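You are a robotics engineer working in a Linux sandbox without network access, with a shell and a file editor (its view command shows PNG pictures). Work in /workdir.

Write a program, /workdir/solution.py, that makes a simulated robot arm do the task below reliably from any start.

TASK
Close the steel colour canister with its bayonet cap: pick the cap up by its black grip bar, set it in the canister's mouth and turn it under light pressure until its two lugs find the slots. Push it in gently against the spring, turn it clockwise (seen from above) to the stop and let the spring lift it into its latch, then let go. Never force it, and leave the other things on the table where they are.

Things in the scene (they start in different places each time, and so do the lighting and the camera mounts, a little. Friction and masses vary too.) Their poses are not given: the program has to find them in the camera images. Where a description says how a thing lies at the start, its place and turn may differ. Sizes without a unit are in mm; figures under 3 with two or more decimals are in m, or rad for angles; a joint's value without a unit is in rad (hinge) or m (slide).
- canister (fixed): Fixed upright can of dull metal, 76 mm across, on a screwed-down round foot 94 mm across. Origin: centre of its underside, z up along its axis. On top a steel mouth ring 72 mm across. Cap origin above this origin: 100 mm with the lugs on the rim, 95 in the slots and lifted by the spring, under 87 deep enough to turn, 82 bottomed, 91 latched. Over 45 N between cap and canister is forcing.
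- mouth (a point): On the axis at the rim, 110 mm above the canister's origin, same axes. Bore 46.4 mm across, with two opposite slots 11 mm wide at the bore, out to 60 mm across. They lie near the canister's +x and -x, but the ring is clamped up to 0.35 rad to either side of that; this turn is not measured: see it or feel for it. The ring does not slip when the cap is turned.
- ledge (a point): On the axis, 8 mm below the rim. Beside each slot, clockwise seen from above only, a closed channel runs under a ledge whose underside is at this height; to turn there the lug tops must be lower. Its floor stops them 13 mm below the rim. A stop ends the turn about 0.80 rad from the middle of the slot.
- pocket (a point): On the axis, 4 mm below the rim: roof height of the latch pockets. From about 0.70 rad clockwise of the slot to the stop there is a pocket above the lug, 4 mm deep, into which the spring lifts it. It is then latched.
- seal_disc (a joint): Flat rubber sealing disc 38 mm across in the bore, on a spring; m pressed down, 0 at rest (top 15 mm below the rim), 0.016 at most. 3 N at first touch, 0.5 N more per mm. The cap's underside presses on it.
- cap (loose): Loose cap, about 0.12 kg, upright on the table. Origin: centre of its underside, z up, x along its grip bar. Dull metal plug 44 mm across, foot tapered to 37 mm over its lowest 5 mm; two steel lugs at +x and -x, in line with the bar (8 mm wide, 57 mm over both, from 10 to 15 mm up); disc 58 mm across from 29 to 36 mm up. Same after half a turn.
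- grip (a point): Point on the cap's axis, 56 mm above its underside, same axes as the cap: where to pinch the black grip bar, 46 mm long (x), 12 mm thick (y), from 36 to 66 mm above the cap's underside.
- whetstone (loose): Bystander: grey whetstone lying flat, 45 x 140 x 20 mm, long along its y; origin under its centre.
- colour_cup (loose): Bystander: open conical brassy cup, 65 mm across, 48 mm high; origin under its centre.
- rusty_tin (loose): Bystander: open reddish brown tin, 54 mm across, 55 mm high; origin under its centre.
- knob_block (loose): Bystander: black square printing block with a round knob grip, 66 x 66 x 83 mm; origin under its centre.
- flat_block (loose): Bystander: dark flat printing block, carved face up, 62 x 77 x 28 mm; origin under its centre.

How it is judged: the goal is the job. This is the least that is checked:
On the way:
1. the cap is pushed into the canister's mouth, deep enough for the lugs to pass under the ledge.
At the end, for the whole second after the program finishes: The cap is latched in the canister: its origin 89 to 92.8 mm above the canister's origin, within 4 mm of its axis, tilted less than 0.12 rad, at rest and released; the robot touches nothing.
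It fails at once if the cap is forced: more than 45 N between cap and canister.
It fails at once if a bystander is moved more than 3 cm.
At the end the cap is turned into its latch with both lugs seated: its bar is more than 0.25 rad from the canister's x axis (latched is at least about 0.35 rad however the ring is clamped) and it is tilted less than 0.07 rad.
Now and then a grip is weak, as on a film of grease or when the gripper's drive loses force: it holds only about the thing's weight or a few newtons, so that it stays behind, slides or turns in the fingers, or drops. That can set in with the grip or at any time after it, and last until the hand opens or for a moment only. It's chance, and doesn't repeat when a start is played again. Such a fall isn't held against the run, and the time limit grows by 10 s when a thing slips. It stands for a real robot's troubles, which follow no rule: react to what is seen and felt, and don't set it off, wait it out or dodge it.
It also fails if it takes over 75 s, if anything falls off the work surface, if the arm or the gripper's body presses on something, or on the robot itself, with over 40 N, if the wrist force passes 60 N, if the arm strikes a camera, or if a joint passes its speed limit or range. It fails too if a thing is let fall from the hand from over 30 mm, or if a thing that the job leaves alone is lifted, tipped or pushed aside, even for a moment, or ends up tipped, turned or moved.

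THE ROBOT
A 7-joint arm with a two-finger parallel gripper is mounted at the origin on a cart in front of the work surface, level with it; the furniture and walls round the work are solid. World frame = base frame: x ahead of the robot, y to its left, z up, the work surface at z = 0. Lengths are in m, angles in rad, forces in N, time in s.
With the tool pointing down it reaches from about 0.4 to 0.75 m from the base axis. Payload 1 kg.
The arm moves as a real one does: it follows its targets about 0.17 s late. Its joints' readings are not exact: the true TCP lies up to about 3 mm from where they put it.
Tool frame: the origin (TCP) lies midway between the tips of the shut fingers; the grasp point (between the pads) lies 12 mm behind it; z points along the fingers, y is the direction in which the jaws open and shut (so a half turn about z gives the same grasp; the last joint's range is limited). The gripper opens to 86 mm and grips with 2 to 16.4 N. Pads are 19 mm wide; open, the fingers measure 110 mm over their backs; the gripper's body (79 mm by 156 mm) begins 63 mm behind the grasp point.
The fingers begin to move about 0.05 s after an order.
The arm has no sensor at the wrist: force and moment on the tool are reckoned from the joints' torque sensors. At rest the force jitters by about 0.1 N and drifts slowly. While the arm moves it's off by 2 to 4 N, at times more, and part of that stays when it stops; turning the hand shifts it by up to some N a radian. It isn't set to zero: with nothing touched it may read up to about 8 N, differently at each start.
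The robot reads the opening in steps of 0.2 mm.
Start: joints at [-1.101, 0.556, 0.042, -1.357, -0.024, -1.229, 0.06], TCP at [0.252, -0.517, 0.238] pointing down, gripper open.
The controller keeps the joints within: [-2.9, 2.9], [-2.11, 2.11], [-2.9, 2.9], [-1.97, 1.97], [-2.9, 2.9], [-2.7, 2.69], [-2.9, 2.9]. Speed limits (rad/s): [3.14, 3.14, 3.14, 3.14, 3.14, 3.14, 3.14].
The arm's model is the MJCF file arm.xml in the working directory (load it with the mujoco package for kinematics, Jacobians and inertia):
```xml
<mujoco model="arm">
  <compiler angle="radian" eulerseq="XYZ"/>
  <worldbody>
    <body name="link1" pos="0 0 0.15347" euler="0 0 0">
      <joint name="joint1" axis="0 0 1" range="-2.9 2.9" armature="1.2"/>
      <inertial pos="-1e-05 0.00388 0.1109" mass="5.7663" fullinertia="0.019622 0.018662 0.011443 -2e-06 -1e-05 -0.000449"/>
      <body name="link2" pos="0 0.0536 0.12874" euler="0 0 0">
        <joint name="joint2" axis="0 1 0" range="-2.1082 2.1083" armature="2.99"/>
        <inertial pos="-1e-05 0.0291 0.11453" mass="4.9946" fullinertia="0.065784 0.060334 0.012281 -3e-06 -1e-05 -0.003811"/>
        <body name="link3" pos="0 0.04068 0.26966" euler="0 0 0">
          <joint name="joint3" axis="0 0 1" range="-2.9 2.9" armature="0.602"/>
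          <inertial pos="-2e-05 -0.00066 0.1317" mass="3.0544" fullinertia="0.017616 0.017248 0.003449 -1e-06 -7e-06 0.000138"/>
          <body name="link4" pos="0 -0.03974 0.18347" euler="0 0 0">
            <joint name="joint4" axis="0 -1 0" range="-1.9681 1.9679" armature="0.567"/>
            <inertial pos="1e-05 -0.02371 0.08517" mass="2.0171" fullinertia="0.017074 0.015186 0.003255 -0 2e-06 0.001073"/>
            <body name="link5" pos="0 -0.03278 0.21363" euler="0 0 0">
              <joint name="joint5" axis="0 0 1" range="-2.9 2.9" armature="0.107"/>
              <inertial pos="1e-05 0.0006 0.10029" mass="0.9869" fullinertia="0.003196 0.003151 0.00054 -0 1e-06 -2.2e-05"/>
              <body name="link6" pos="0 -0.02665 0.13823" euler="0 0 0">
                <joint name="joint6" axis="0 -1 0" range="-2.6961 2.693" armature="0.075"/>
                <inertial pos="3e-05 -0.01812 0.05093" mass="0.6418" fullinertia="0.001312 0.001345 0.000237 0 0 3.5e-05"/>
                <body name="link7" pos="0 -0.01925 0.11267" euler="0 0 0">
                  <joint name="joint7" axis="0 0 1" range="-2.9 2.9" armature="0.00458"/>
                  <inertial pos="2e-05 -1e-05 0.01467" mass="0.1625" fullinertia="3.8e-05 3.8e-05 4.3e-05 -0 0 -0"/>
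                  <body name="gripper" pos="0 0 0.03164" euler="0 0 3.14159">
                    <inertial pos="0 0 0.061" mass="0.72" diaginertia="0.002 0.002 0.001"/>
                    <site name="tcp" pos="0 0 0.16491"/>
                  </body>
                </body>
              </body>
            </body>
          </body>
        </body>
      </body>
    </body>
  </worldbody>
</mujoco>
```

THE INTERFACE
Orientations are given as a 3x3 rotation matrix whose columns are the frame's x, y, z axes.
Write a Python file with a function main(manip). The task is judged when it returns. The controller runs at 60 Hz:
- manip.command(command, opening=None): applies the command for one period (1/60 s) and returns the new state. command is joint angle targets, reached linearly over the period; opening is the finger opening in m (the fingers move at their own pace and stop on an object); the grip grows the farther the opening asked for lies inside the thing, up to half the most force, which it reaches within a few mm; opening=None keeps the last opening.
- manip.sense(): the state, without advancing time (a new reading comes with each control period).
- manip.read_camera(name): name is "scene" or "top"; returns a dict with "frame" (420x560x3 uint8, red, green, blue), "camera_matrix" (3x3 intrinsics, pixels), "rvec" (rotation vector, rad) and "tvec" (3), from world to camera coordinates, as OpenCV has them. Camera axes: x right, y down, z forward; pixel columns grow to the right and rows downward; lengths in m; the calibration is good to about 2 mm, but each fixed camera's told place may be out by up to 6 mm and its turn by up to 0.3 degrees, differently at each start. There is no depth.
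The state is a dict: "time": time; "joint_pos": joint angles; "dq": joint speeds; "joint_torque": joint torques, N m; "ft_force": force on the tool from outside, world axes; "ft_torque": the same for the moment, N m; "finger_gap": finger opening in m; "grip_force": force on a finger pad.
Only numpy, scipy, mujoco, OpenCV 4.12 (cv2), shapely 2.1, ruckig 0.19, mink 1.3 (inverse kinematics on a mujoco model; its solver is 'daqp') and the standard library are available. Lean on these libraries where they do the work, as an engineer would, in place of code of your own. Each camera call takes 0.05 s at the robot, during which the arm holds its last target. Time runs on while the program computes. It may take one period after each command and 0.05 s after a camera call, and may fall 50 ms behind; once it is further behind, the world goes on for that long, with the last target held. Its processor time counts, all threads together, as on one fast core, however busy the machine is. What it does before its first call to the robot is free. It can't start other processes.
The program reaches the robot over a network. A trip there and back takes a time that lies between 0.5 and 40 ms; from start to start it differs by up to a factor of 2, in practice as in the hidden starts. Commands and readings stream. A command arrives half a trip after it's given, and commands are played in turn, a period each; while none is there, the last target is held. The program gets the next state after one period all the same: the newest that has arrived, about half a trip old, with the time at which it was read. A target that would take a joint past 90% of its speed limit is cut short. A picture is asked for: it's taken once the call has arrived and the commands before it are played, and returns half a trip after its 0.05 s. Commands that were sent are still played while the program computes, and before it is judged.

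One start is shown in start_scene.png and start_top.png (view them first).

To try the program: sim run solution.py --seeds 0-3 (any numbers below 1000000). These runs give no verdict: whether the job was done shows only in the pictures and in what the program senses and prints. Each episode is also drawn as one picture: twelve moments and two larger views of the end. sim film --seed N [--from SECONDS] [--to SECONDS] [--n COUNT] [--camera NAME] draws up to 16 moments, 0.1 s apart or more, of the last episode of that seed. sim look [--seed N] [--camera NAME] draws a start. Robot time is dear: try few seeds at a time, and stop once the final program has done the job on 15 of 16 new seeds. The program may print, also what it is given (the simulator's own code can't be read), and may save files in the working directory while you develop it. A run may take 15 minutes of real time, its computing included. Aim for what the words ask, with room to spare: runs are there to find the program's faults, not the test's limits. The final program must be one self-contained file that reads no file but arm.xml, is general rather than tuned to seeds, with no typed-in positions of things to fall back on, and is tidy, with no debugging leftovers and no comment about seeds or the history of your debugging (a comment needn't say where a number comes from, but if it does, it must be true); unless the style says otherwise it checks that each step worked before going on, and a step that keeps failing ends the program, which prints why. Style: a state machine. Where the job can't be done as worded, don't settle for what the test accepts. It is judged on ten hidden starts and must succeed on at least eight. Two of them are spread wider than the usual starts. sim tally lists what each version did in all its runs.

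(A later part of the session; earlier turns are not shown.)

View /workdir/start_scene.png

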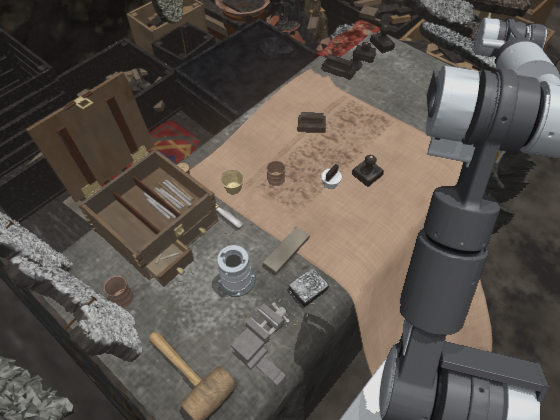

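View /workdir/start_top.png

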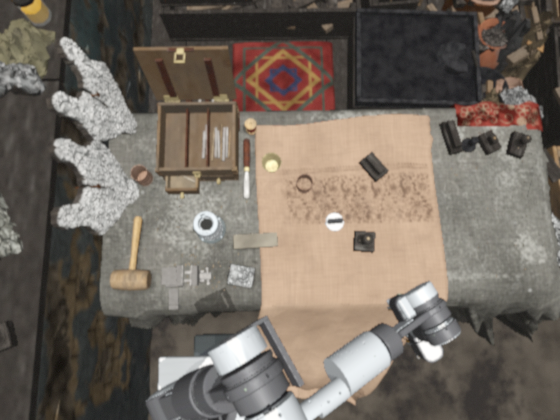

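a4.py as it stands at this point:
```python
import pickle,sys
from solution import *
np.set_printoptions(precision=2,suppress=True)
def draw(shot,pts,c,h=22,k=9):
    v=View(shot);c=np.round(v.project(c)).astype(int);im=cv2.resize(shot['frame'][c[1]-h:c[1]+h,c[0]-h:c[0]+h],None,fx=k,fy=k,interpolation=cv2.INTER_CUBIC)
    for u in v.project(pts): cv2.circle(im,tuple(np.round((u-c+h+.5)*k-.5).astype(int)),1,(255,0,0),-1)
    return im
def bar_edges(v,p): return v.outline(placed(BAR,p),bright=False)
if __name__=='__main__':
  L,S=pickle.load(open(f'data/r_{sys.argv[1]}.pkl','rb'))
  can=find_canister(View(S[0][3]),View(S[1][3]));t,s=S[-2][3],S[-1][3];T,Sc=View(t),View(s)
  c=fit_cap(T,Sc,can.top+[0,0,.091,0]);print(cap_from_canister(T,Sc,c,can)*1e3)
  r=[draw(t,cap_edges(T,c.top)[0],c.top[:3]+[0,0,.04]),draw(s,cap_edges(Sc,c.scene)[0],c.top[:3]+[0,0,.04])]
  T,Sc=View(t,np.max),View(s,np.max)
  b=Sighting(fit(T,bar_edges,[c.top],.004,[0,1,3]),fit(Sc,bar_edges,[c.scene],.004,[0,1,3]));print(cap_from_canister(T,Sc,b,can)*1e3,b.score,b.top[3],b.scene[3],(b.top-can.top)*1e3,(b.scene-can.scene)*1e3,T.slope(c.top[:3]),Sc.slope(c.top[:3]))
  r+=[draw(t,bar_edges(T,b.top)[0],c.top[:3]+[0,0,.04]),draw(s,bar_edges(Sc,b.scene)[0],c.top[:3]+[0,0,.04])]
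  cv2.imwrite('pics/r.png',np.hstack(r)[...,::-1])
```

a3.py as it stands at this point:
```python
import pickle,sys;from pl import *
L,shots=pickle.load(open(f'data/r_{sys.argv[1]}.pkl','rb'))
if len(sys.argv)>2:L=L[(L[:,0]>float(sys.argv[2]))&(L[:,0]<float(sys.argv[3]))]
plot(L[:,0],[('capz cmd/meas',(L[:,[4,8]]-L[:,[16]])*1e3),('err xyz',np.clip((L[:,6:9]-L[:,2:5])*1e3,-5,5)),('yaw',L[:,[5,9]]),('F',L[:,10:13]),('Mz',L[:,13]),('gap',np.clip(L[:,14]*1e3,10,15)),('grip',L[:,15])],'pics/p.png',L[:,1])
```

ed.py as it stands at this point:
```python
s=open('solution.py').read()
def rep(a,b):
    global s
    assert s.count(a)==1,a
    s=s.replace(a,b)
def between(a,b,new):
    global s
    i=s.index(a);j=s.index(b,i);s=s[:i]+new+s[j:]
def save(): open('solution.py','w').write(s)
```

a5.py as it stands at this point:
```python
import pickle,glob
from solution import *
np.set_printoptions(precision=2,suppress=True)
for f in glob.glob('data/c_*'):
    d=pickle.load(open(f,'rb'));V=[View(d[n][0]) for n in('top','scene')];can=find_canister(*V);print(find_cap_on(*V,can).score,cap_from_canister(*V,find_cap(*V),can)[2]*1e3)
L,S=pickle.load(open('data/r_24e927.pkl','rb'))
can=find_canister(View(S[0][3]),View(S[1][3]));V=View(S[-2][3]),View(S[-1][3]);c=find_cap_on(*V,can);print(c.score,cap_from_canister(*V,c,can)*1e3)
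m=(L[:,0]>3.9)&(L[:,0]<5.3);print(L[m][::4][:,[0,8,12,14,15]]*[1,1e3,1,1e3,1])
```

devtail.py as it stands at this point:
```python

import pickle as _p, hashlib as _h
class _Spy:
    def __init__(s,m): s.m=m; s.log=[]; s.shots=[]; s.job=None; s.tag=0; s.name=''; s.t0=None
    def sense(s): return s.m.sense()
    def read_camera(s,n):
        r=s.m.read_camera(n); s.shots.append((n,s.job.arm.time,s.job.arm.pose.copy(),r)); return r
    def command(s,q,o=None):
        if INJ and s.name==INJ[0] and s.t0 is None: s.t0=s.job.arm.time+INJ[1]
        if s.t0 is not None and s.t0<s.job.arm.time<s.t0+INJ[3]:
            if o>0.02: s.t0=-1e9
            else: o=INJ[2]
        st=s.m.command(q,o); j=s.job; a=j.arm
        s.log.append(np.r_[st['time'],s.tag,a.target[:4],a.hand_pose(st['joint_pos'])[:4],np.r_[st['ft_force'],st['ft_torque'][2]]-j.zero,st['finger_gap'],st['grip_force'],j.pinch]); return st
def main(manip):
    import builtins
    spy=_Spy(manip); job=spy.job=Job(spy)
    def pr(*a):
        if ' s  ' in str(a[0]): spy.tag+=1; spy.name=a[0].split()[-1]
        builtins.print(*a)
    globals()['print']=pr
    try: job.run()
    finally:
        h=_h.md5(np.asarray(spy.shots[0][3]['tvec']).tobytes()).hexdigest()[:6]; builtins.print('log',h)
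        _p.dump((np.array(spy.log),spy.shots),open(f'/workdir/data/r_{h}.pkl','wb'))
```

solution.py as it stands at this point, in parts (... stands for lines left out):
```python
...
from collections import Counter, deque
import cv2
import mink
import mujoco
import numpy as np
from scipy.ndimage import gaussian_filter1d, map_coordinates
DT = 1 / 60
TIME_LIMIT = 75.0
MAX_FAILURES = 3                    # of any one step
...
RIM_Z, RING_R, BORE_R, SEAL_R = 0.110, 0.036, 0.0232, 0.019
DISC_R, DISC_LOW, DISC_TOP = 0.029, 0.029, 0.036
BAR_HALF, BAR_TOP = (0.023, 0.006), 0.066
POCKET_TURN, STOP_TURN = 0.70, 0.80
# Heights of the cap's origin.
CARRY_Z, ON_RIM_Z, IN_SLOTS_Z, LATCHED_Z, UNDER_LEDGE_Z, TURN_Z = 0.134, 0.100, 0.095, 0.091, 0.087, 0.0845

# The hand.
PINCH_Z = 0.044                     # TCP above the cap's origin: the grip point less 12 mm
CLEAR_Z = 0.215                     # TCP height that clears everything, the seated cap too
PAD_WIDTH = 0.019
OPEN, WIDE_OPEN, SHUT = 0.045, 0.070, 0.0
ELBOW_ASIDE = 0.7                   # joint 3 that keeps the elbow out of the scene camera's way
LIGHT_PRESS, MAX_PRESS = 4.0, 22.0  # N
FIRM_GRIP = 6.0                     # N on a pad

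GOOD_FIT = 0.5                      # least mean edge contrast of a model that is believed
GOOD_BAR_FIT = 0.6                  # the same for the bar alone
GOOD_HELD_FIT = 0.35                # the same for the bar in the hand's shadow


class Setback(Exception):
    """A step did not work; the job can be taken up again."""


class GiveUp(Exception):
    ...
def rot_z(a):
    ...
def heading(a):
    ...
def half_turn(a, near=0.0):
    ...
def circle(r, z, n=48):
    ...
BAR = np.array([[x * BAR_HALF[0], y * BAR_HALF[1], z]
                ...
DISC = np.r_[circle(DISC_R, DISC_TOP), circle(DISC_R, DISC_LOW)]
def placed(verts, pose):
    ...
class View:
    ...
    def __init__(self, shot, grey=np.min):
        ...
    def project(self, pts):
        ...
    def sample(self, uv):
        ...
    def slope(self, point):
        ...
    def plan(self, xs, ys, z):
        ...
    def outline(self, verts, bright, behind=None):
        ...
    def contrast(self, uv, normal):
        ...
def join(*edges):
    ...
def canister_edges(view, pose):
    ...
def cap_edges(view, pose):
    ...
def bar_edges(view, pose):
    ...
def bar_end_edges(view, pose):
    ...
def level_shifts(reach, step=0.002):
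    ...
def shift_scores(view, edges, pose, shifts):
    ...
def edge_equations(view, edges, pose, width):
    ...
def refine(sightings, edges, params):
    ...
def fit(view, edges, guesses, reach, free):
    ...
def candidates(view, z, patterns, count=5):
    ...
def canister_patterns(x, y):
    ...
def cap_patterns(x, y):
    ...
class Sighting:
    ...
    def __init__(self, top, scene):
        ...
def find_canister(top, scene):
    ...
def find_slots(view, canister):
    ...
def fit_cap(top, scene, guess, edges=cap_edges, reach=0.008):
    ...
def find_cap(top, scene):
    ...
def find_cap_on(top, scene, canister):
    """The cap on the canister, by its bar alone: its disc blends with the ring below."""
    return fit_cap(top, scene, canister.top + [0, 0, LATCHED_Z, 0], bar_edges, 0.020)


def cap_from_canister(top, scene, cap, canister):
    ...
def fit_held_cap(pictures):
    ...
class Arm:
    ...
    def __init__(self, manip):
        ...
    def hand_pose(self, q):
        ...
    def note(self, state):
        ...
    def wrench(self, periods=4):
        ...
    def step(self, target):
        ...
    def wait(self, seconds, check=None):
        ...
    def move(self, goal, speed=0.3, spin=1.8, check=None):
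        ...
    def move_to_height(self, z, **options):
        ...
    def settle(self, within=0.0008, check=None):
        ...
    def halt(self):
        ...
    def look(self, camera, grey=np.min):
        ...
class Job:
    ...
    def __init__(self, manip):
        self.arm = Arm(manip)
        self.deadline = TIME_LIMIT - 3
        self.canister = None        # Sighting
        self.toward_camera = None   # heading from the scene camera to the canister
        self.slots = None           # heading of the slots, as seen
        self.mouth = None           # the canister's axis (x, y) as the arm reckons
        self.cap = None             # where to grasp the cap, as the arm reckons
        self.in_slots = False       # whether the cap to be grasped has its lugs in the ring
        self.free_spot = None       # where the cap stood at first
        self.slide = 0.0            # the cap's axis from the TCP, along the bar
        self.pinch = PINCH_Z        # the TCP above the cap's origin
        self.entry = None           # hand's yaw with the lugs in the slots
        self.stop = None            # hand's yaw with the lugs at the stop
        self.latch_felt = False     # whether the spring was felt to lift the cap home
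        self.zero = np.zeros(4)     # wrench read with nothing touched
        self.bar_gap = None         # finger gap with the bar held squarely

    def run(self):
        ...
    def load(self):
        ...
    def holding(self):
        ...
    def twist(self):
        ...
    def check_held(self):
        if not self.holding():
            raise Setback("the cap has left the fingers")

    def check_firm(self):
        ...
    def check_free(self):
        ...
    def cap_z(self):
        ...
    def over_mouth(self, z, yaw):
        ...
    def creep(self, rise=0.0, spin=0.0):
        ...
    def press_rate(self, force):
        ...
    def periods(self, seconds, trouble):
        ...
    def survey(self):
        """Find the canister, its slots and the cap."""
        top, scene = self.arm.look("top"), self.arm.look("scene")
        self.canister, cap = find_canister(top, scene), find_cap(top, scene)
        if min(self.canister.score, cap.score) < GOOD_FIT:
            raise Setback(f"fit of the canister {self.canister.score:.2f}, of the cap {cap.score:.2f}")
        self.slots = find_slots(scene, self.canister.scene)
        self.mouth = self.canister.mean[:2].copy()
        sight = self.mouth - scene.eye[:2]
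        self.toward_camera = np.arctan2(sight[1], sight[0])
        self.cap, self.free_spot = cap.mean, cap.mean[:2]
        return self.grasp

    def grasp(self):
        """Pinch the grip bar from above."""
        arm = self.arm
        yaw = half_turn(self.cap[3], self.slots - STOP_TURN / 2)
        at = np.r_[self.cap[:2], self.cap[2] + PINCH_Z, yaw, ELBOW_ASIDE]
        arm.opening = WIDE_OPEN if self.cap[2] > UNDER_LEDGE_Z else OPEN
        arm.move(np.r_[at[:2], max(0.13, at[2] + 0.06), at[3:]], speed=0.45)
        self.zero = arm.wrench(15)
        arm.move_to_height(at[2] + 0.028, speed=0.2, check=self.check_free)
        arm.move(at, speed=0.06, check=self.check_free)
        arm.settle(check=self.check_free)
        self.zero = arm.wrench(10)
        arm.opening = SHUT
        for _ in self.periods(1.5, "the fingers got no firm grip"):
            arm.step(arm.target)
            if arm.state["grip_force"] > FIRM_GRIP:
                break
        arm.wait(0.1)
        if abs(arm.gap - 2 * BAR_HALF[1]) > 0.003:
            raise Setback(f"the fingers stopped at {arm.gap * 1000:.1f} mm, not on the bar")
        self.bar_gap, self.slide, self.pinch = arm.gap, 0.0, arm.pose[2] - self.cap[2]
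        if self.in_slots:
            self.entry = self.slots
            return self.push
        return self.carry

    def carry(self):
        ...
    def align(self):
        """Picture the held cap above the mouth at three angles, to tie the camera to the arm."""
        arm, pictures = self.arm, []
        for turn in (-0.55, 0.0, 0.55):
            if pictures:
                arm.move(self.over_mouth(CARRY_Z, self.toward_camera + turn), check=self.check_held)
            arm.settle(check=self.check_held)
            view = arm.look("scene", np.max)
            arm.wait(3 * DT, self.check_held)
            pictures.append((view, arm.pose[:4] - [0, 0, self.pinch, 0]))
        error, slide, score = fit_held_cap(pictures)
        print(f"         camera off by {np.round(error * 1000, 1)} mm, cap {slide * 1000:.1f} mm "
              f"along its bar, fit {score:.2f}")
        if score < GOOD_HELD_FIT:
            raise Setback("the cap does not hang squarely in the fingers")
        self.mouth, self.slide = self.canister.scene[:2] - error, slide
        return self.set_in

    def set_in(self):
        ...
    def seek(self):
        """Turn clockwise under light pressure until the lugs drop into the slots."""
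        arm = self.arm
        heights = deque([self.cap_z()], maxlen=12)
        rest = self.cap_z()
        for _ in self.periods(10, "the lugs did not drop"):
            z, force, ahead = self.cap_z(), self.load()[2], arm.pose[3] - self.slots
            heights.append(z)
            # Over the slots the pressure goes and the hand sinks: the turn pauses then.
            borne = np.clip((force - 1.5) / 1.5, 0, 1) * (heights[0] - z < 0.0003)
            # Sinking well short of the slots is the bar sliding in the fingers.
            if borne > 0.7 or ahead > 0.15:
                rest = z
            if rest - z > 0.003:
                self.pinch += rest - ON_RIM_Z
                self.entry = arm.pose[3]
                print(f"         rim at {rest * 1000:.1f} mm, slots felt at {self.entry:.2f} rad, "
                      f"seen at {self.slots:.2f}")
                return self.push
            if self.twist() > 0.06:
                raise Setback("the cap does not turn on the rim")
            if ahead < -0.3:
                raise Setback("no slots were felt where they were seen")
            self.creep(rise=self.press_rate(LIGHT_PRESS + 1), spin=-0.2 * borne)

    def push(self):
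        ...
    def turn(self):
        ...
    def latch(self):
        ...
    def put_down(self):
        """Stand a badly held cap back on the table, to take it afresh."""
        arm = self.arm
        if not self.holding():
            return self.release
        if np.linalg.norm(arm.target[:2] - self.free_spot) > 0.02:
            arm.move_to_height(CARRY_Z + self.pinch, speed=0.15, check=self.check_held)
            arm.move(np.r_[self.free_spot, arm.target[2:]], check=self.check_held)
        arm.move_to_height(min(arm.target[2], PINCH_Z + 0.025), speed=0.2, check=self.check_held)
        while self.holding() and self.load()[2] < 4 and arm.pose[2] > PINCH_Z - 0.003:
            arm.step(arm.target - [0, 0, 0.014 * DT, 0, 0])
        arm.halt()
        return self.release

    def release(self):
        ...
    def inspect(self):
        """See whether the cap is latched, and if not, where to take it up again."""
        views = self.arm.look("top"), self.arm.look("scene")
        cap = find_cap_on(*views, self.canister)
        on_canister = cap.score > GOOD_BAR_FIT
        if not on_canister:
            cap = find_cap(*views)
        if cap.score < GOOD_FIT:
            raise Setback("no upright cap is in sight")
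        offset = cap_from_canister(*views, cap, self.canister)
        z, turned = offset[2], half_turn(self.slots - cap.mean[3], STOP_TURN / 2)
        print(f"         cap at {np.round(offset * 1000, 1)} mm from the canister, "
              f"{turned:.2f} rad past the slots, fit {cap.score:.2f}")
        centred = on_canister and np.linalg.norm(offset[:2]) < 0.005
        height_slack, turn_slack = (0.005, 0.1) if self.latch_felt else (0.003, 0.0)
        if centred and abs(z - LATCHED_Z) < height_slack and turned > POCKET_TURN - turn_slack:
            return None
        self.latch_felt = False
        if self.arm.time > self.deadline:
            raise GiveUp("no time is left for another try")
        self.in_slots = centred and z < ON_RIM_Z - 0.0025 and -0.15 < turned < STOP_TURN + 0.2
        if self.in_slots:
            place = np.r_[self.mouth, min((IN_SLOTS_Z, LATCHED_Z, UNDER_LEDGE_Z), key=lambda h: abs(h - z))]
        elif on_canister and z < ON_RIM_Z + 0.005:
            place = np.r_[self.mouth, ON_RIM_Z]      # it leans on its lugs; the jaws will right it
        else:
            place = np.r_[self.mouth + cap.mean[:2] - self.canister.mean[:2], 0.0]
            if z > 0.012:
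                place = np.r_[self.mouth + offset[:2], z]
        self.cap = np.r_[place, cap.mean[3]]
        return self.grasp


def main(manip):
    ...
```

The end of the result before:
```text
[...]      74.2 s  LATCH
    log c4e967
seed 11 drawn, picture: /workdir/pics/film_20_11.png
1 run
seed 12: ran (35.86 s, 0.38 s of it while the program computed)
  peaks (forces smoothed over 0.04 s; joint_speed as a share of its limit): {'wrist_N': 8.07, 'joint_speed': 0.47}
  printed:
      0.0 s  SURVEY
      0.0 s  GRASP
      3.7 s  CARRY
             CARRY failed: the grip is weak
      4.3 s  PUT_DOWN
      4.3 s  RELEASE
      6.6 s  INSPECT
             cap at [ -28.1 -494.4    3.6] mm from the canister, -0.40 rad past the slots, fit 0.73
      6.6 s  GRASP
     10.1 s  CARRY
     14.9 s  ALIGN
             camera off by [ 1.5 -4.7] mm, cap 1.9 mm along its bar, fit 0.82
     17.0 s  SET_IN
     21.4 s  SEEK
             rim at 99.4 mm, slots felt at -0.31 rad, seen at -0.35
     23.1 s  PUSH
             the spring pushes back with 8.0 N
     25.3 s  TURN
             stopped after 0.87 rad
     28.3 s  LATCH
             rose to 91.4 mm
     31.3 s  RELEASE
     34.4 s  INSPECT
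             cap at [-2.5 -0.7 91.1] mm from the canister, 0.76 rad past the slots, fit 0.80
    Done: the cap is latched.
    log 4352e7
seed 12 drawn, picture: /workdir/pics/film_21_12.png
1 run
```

```bash
cd /workdir; cat > a7.py <<'E'
import pickle,sys
from solution import *
from a4 import draw
L,S=pickle.load(open(f'data/r_{sys.argv[1]}.pkl','rb'))
can=find_canister(View(S[0][3]),View(S[1][3]));print(can.mean,find_cap(View(S[0][3]),View(S[1][3])).mean)
c=can.mean[:3]+[0,0,.12];r=[]
for i in range(len(S)):
    if S[i][0]=='top': r.append(np.vstack([draw(S[i+k][3],c[None],c,h=26,k=7) for k in(0,1)]))
cv2.imwrite('pics/r.png',np.hstack(r)[...,::-1])
E
python a7.py c4e967; python a3.py 4352e7 16 33
```

View /workdir/pics/r.png

View /workdir/pics/p.png

```text
[0.49 0.14 0.   0.  ] [ 0.52 -0.44  0.    1.74]
```

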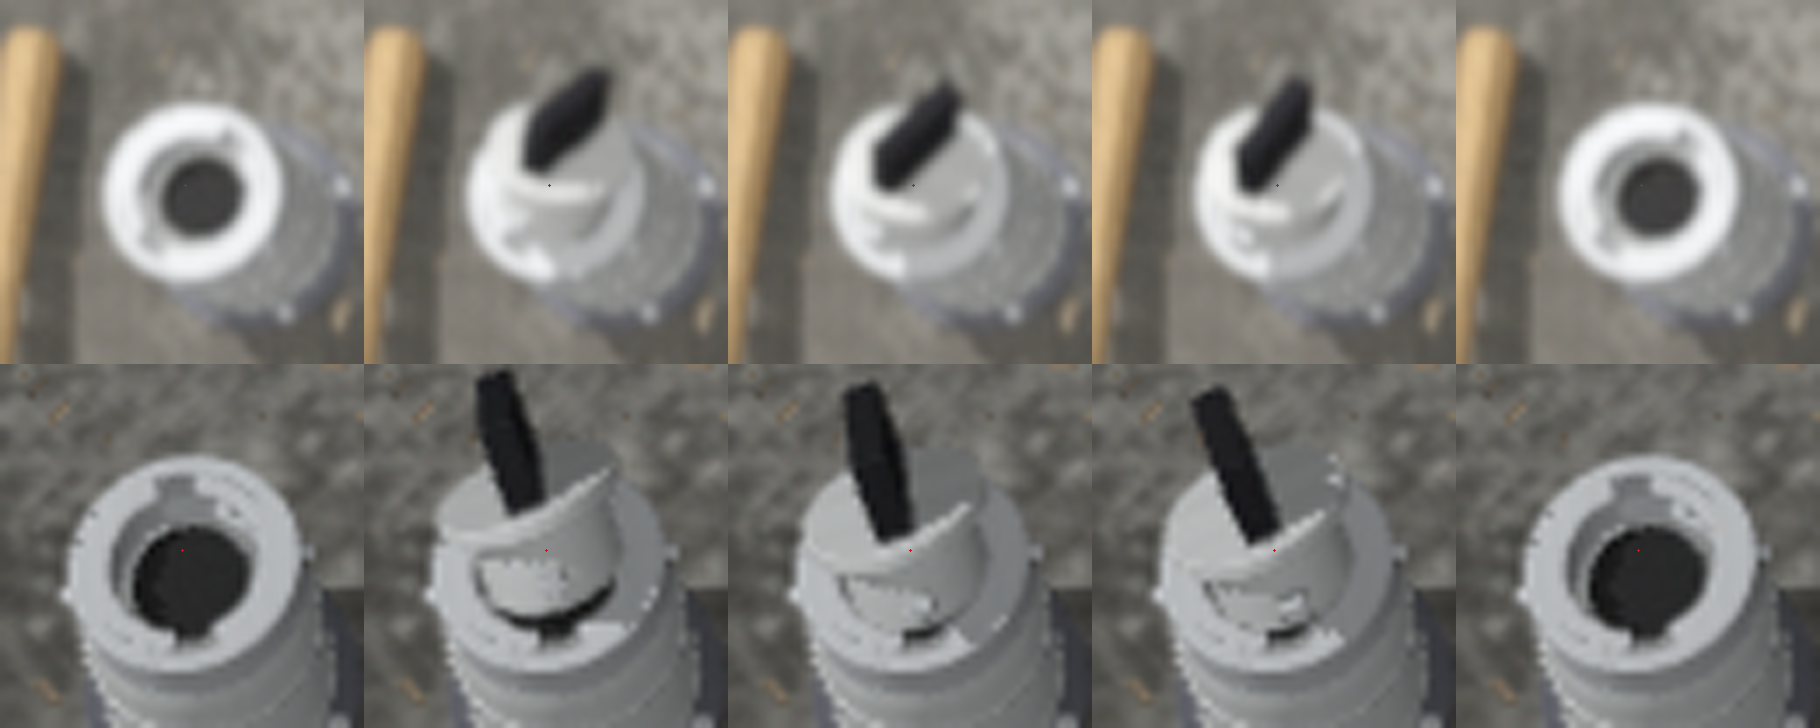

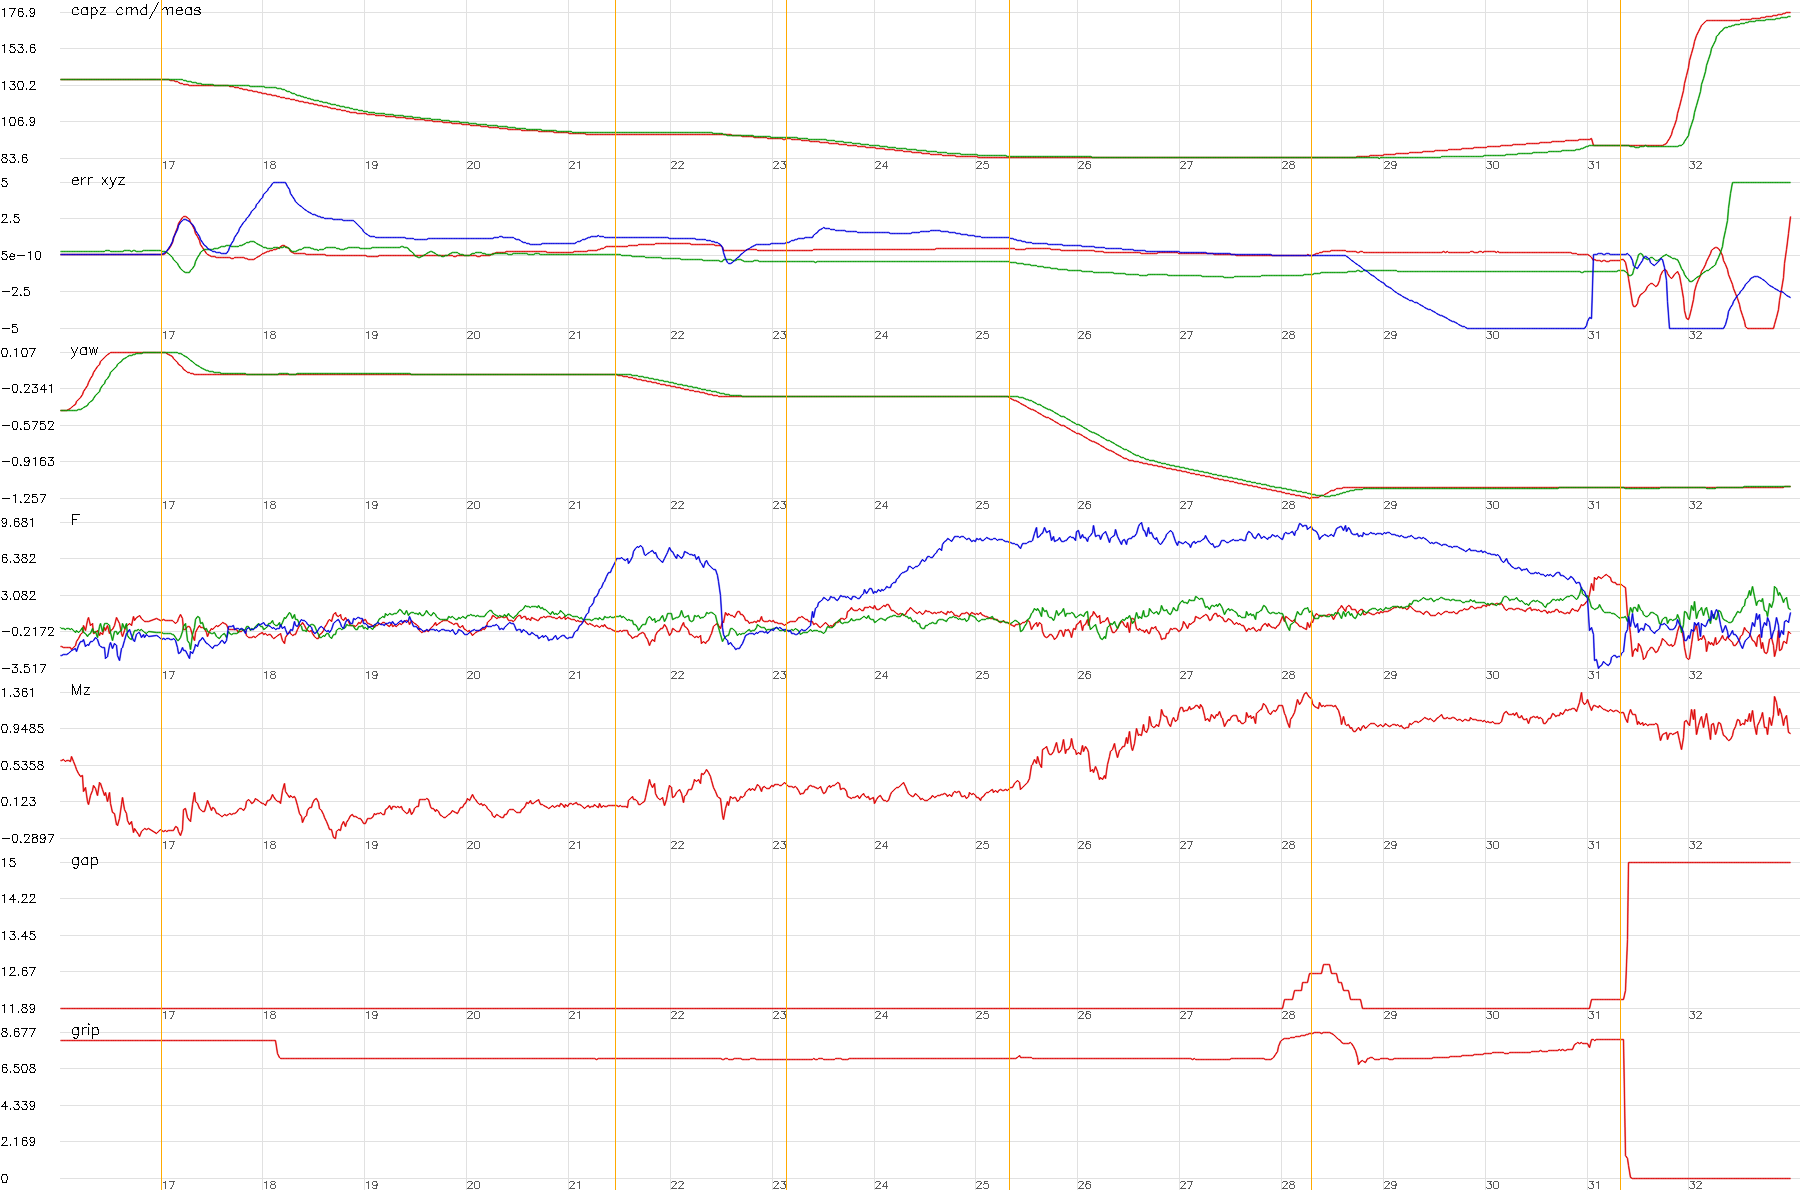

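```bash
cd /workdir; python - <<'E'
from ed import *
rep("OPEN, WIDE_OPEN, SHUT = 0.045, 0.070, 0.0","OPEN, SHUT = 0.045, 0.0")
rep("WIDE_OPEN if self.cap[2] > UNDER_LEDGE_Z else OPEN","OPEN")
rep("        self.free_spot = None ","        self.askew = False          # whether it sits cocked on the canister\n        self.free_spot = None ")
rep('''        at = np.r_[self.cap[:2], self.cap[2] + PINCH_Z, yaw, ELBOW_ASIDE]
''','''        # A cocked cap is pinched higher, clear of its disc's raised edge.
        at = np.r_[self.cap[:2], self.cap[2] + PINCH_Z + 0.006 * self.askew, yaw, ELBOW_ASIDE]
''')
rep("> 0.003:\n                raise","> 0.003:\n                raise") if 0 else None
rep("abs(arm.gap - 2 * BAR_HALF[1]) > 0.003:","abs(arm.gap - 2 * BAR_HALF[1]) > 0.003 and not self.askew:")
rep('''            return self.push
        return self.carry
''','''            return self.push
        return self.put_down if self.askew else self.carry
''')
rep("if score < GOOD_HELD_FIT:","if score < GOOD_HELD_FIT or abs(slide) > BAR_HALF[0] - PAD_WIDTH / 2:")
between("        if not self.holding():\n            return self.release","        while self.holding()",'''        self.mouth = self.canister.mean[:2].copy()
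        if not self.holding():
            return self.release
        if np.linalg.norm(arm.target[:2] - self.free_spot) > 0.02:
            arm.move_to_height(CARRY_Z + self.pinch, speed=0.1, check=self.check_held)
            arm.move(np.r_[self.free_spot, arm.target[2:]], check=self.check_held)
        if arm.target[2] > PINCH_Z + 0.025:
            arm.move_to_height(PINCH_Z + 0.025, speed=0.2, check=self.check_held)
            arm.settle(within=0.002)
            self.zero = arm.wrench(8)
''')
between("        if self.in_slots:\n            place","        self.cap = np.r_[place",'''        self.askew = on_canister and not centred
        if self.in_slots:
            seats = IN_SLOTS_Z, LATCHED_Z, UNDER_LEDGE_Z
            place = np.r_[self.mouth, min(seats, key=lambda seat: abs(seat - z))]
        elif z > 0.012:
            place = np.r_[self.mouth + offset[:2], z]
        else:
            place = np.r_[self.mouth + cap.mean[:2] - self.canister.mean[:2], 0.0]
''')
rep("bar_edges, 0.020)","bar_edges, 0.034)")
rep("alone\nGOOD_HELD","alone\nGOOD_HELD")
rep("GOOD_BAR_FIT = 0.6                  # the same for the bar alone\n","")
rep("GOOD_BAR_FIT","GOOD_FIT")
save()
s=open('devtail.py').read()
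s=s.replace("            else: o=INJ[2]","""            elif INJ[2]<1: o=INJ[2]
            else:
                s.o=getattr(s,'o',0.0119)+0.000012*(s.job.arm.state['grip_force']-INJ[2]); o=s.o""")
open('devtail.py','w').write(s)
E
cat > a5.py <<'E'
import pickle,glob,time
from solution import *
np.set_printoptions(precision=1,suppress=True)
for f in sorted(glob.glob('data/r_*')):
  L,S=pickle.load(open(f,'rb'));can=find_canister(View(S[0][3]),View(S[1][3]))
  for i in range(len(S)):
    if S[i][0]=='top':
      V=View(S[i][3]),View(S[i+1][3]);t=time.time();c=find_cap_on(*V,can);print(f,i,round(float(c.score),2),cap_from_canister(*V,c,can)*1e3,round(time.time()-t,2))
E
python a5.py
```

```text
data/r_24e927.pkl 0 0.25 [-2.2 -4.8 56. ] 0.04
data/r_24e927.pkl 2 0.25 [-2.6 -4.7 56.3] 0.04
data/r_24e927.pkl 7 0.83 [-1.9  0.  91.5] 0.04
data/r_24e927.pkl 9 0.83 [-1.8  0.1 91.4] 0.05
data/r_24e927.pkl 11 0.83 [-1.9  0.1 91.5] 0.04
data/r_336599.pkl 0 0.35 [-1.1  2.9 63.1] 0.04
data/r_336599.pkl 5 0.84 [-0.8  0.5 92.1] 0.04
data/r_4352e7.pkl 0 0.27 [ 6.7 -3.4 46.1] 0.04
data/r_4352e7.pkl 2 0.27 [ 6.7 -3.3 46. ] 0.04
data/r_4352e7.pkl 7 0.8 [-2.5 -0.7 91.1] 0.04
data/r_45b139.pkl 0 0.28 [ -1.3 -13.8  92.1] 0.04
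data/r_45b139.pkl 2 0.28 [ -1.3 -13.8  92.1] 0.04
data/r_45b139.pkl 7 0.78 [-1.5  0.4 91.7] 0.04
data/r_87d476.pkl 0 0.26 [-7.6  0.4 51.2] 0.04
data/r_87d476.pkl 5 0.79 [-1.9 -0.4 92.1] 0.04
data/r_b4fc2d.pkl 0 0.35 [-1.5 -1.4 54.5] 0.04
data/r_b4fc2d.pkl 5 0.86 [-2.1 -0.1 92.1] 0.04
data/r_bcd842.pkl 0 0.31 [ 1.5  3.6 47.9] 0.04
data/r_bcd842.pkl 5 0.87 [-1.4 -0.2 90.8] 0.04
data/r_c4e967.pkl 0 0.33 [ 2.4 -7.9 69.8] 0.04
data/r_c4e967.pkl 4 0.61 [ 22.5 -14.2 101.9] 0.04
data/r_c4e967.pkl 6 0.67 [16.5 -9.  99.4] 0.05
data/r_c4e967.pkl 8 0.69 [16.6 -6.5 99.5] 0.04
data/r_c4e967.pkl 13 0.32 [ 2.4 -7.8 69.8] 0.04
data/r_c6a172.pkl 0 0.3 [ 6.9  0.6 40. ] 0.05
data/r_c6a172.pkl 5 0.8 [-2.6  0.6 93.4] 0.05
data/r_e5ef3b.pkl 0 0.39 [-2.1 -0.4 49.1] 0.05
data/r_e5ef3b.pkl 5 0.85 [-0.8  0.5 91.1] 0.05
```

```bash
cd /workdir; python - <<'E'
from ed import *
rep("np.linalg.norm(offset[:2]) < 0.005","np.linalg.norm(offset[:2]) < 0.006")
save()
E
inj(){ (cat solution.py devtail.py; echo "INJ=$2") > inj_$1.py; sim run inj_$1.py --seeds $1; }
inj 11 "('ALIGN',1.0,0.016,0.3)"; inj 13 "('SET_IN',1.0,1.3,99)"; inj 14 "('PUSH',0.1,1.3,99)";inj 15 "('ALIGN',0.2,0.016,0.3)"
```

```text
seed 11: ran (64.62 s, 0.53 s of it while the program computed)
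  peaks (forces smoothed over 0.04 s; joint_speed as a share of its limit): {'wrist_N': 8.89, 'joint_speed': 0.6}
  printed:
      0.0 s  SURVEY
      0.0 s  GRASP
      3.5 s  CARRY
             CARRY failed: the grip is weak
      3.8 s  PUT_DOWN
      4.7 s  RELEASE
      7.1 s  INSPECT
             cap at [  18.1 -572.     4.7] mm from the canister, 0.71 rad past the slots, fit 0.69
      7.1 s  GRASP
     10.5 s  CARRY
     15.9 s  ALIGN
             ALIGN failed: the cap has left the fingers
     17.5 s  PUT_DOWN
     17.5 s  RELEASE
     20.4 s  INSPECT
             cap at [25.1 -3.6 99.8] mm from the canister, -0.34 rad past the slots, fit 0.54
     20.4 s  GRASP
     25.2 s  PUT_DOWN
     31.8 s  RELEASE
     34.1 s  INSPECT
             cap at [ -13.9 -564.6    3. ] mm from the canister, -0.25 rad past the slots, fit 0.64
     34.1 s  GRASP
     37.4 s  CARRY
     42.6 s  ALIGN
             camera off by [-4.5 -3.7] mm, cap 6.0 mm along its bar, fit 0.75
     44.8 s  SET_IN
     49.7 s  SEEK
             rim at 98.5 mm, slots felt at -0.60 rad, seen at -0.63
     51.9 s  PUSH
             the spring pushes back with 8.8 N
     54.1 s  TURN
             stopped after 0.87 rad
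     57.0 s  LATCH
             rose to 92.2 mm
     60.0 s  RELEASE
     63.2 s  INSPECT
             cap at [-1.4  1.  95.1] mm from the canister, 0.84 rad past the slots, fit 0.77
    Done: the cap is latched.
    log c4e967
seed 11 drawn, picture: /workdir/pics/film_22_11.png
1 run
seed 13: ran (39.62 s, 0.28 s of it while the program computed)
  peaks (forces smoothed over 0.04 s; joint_speed as a share of its limit): {'wrist_N': 11.23, 'joint_speed': 0.48}
  printed:
      0.0 s  SURVEY
      0.0 s  GRASP
      3.9 s  CARRY
      7.7 s  ALIGN
             camera off by [-1.3 -2.3] mm, cap -0.3 mm along its bar, fit 0.84
      9.9 s  SET_IN
             SET_IN failed: the cap stopped 13 mm too high
     13.4 s  PUT_DOWN
     19.8 s  RELEASE
     22.4 s  INSPECT
             cap at [-0.6 -1.1 95.4] mm from the canister, 0.01 rad past the slots, fit 0.83
     22.4 s  GRASP
     27.3 s  PUSH
             the spring pushes back with 7.0 N
     29.3 s  TURN
             stopped after 0.84 rad
     32.1 s  LATCH
             rose to 90.9 mm
     35.0 s  RELEASE
     38.2 s  INSPECT
             cap at [-0.9  2.1 94.3] mm from the canister, 0.86 rad past the slots, fit 0.73
    Done: the cap is latched.
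    log 655af9
seed 13 drawn, picture: /workdir/pics/film_23_13.png
1 run
seed 14: ran (2.4 s, 0.72 s of it while the program computed)
  peaks (forces smoothed over 0.04 s; joint_speed as a share of its limit): {'wrist_N': 0.13, 'joint_speed': 0.0}
  printed:
      0.0 s  SURVEY
             SURVEY failed: fit of the canister 0.69, of the cap 0.34
      0.0 s  SURVEY
             SURVEY failed: fit of the canister 0.69, of the cap 0.34
      0.0 s  SURVEY
             SURVEY failed: fit of the canister 0.69, of the cap 0.34
    Gave up: SURVEY keeps failing: fit of the canister 0.69, of the cap 0.34
    log 7db2e7
1 run
seed 15: ran (53.3 s, 0.4 s of it while the program computed)
  peaks (forces smoothed over 0.04 s; joint_speed as a share of its limit): {'wrist_N': 9.87, 'joint_speed': 0.77}
  printed:
      0.0 s  SURVEY
      0.0 s  GRASP
      3.4 s  CARRY
      7.5 s  ALIGN
             ALIGN failed: the cap has left the fingers
      8.3 s  PUT_DOWN
      8.3 s  RELEASE
     11.1 s  INSPECT
             cap at [14.4  7.4 96. ] mm from the canister, 0.72 rad past the slots, fit 0.57
     11.1 s  GRASP
     16.0 s  PUT_DOWN
     22.4 s  RELEASE
     24.6 s  INSPECT
             cap at [-180.6 -364.8   -3. ] mm from the canister, 0.72 rad past the slots, fit 0.76
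     24.6 s  GRASP
     27.9 s  CARRY
     32.0 s  ALIGN
             camera off by [-5.4 -2.6] mm, cap 4.5 mm along its bar, fit 0.88
     34.2 s  SET_IN
     38.9 s  SEEK
             rim at 99.6 mm, slots felt at -0.29 rad, seen at -0.31
     40.8 s  PUSH
             the spring pushes back with 8.9 N
     43.0 s  TURN
             stopped after 0.87 rad
     45.9 s  LATCH
             rose to 91.6 mm
     48.9 s  RELEASE
     51.9 s  INSPECT
             cap at [-0.9  1.  92. ] mm from the canister, 0.78 rad past the slots, fit 0.83
    Done: the cap is latched.
    log ff43dd
seed 15 drawn, picture: /workdir/pics/film_25_15.png
1 run
```

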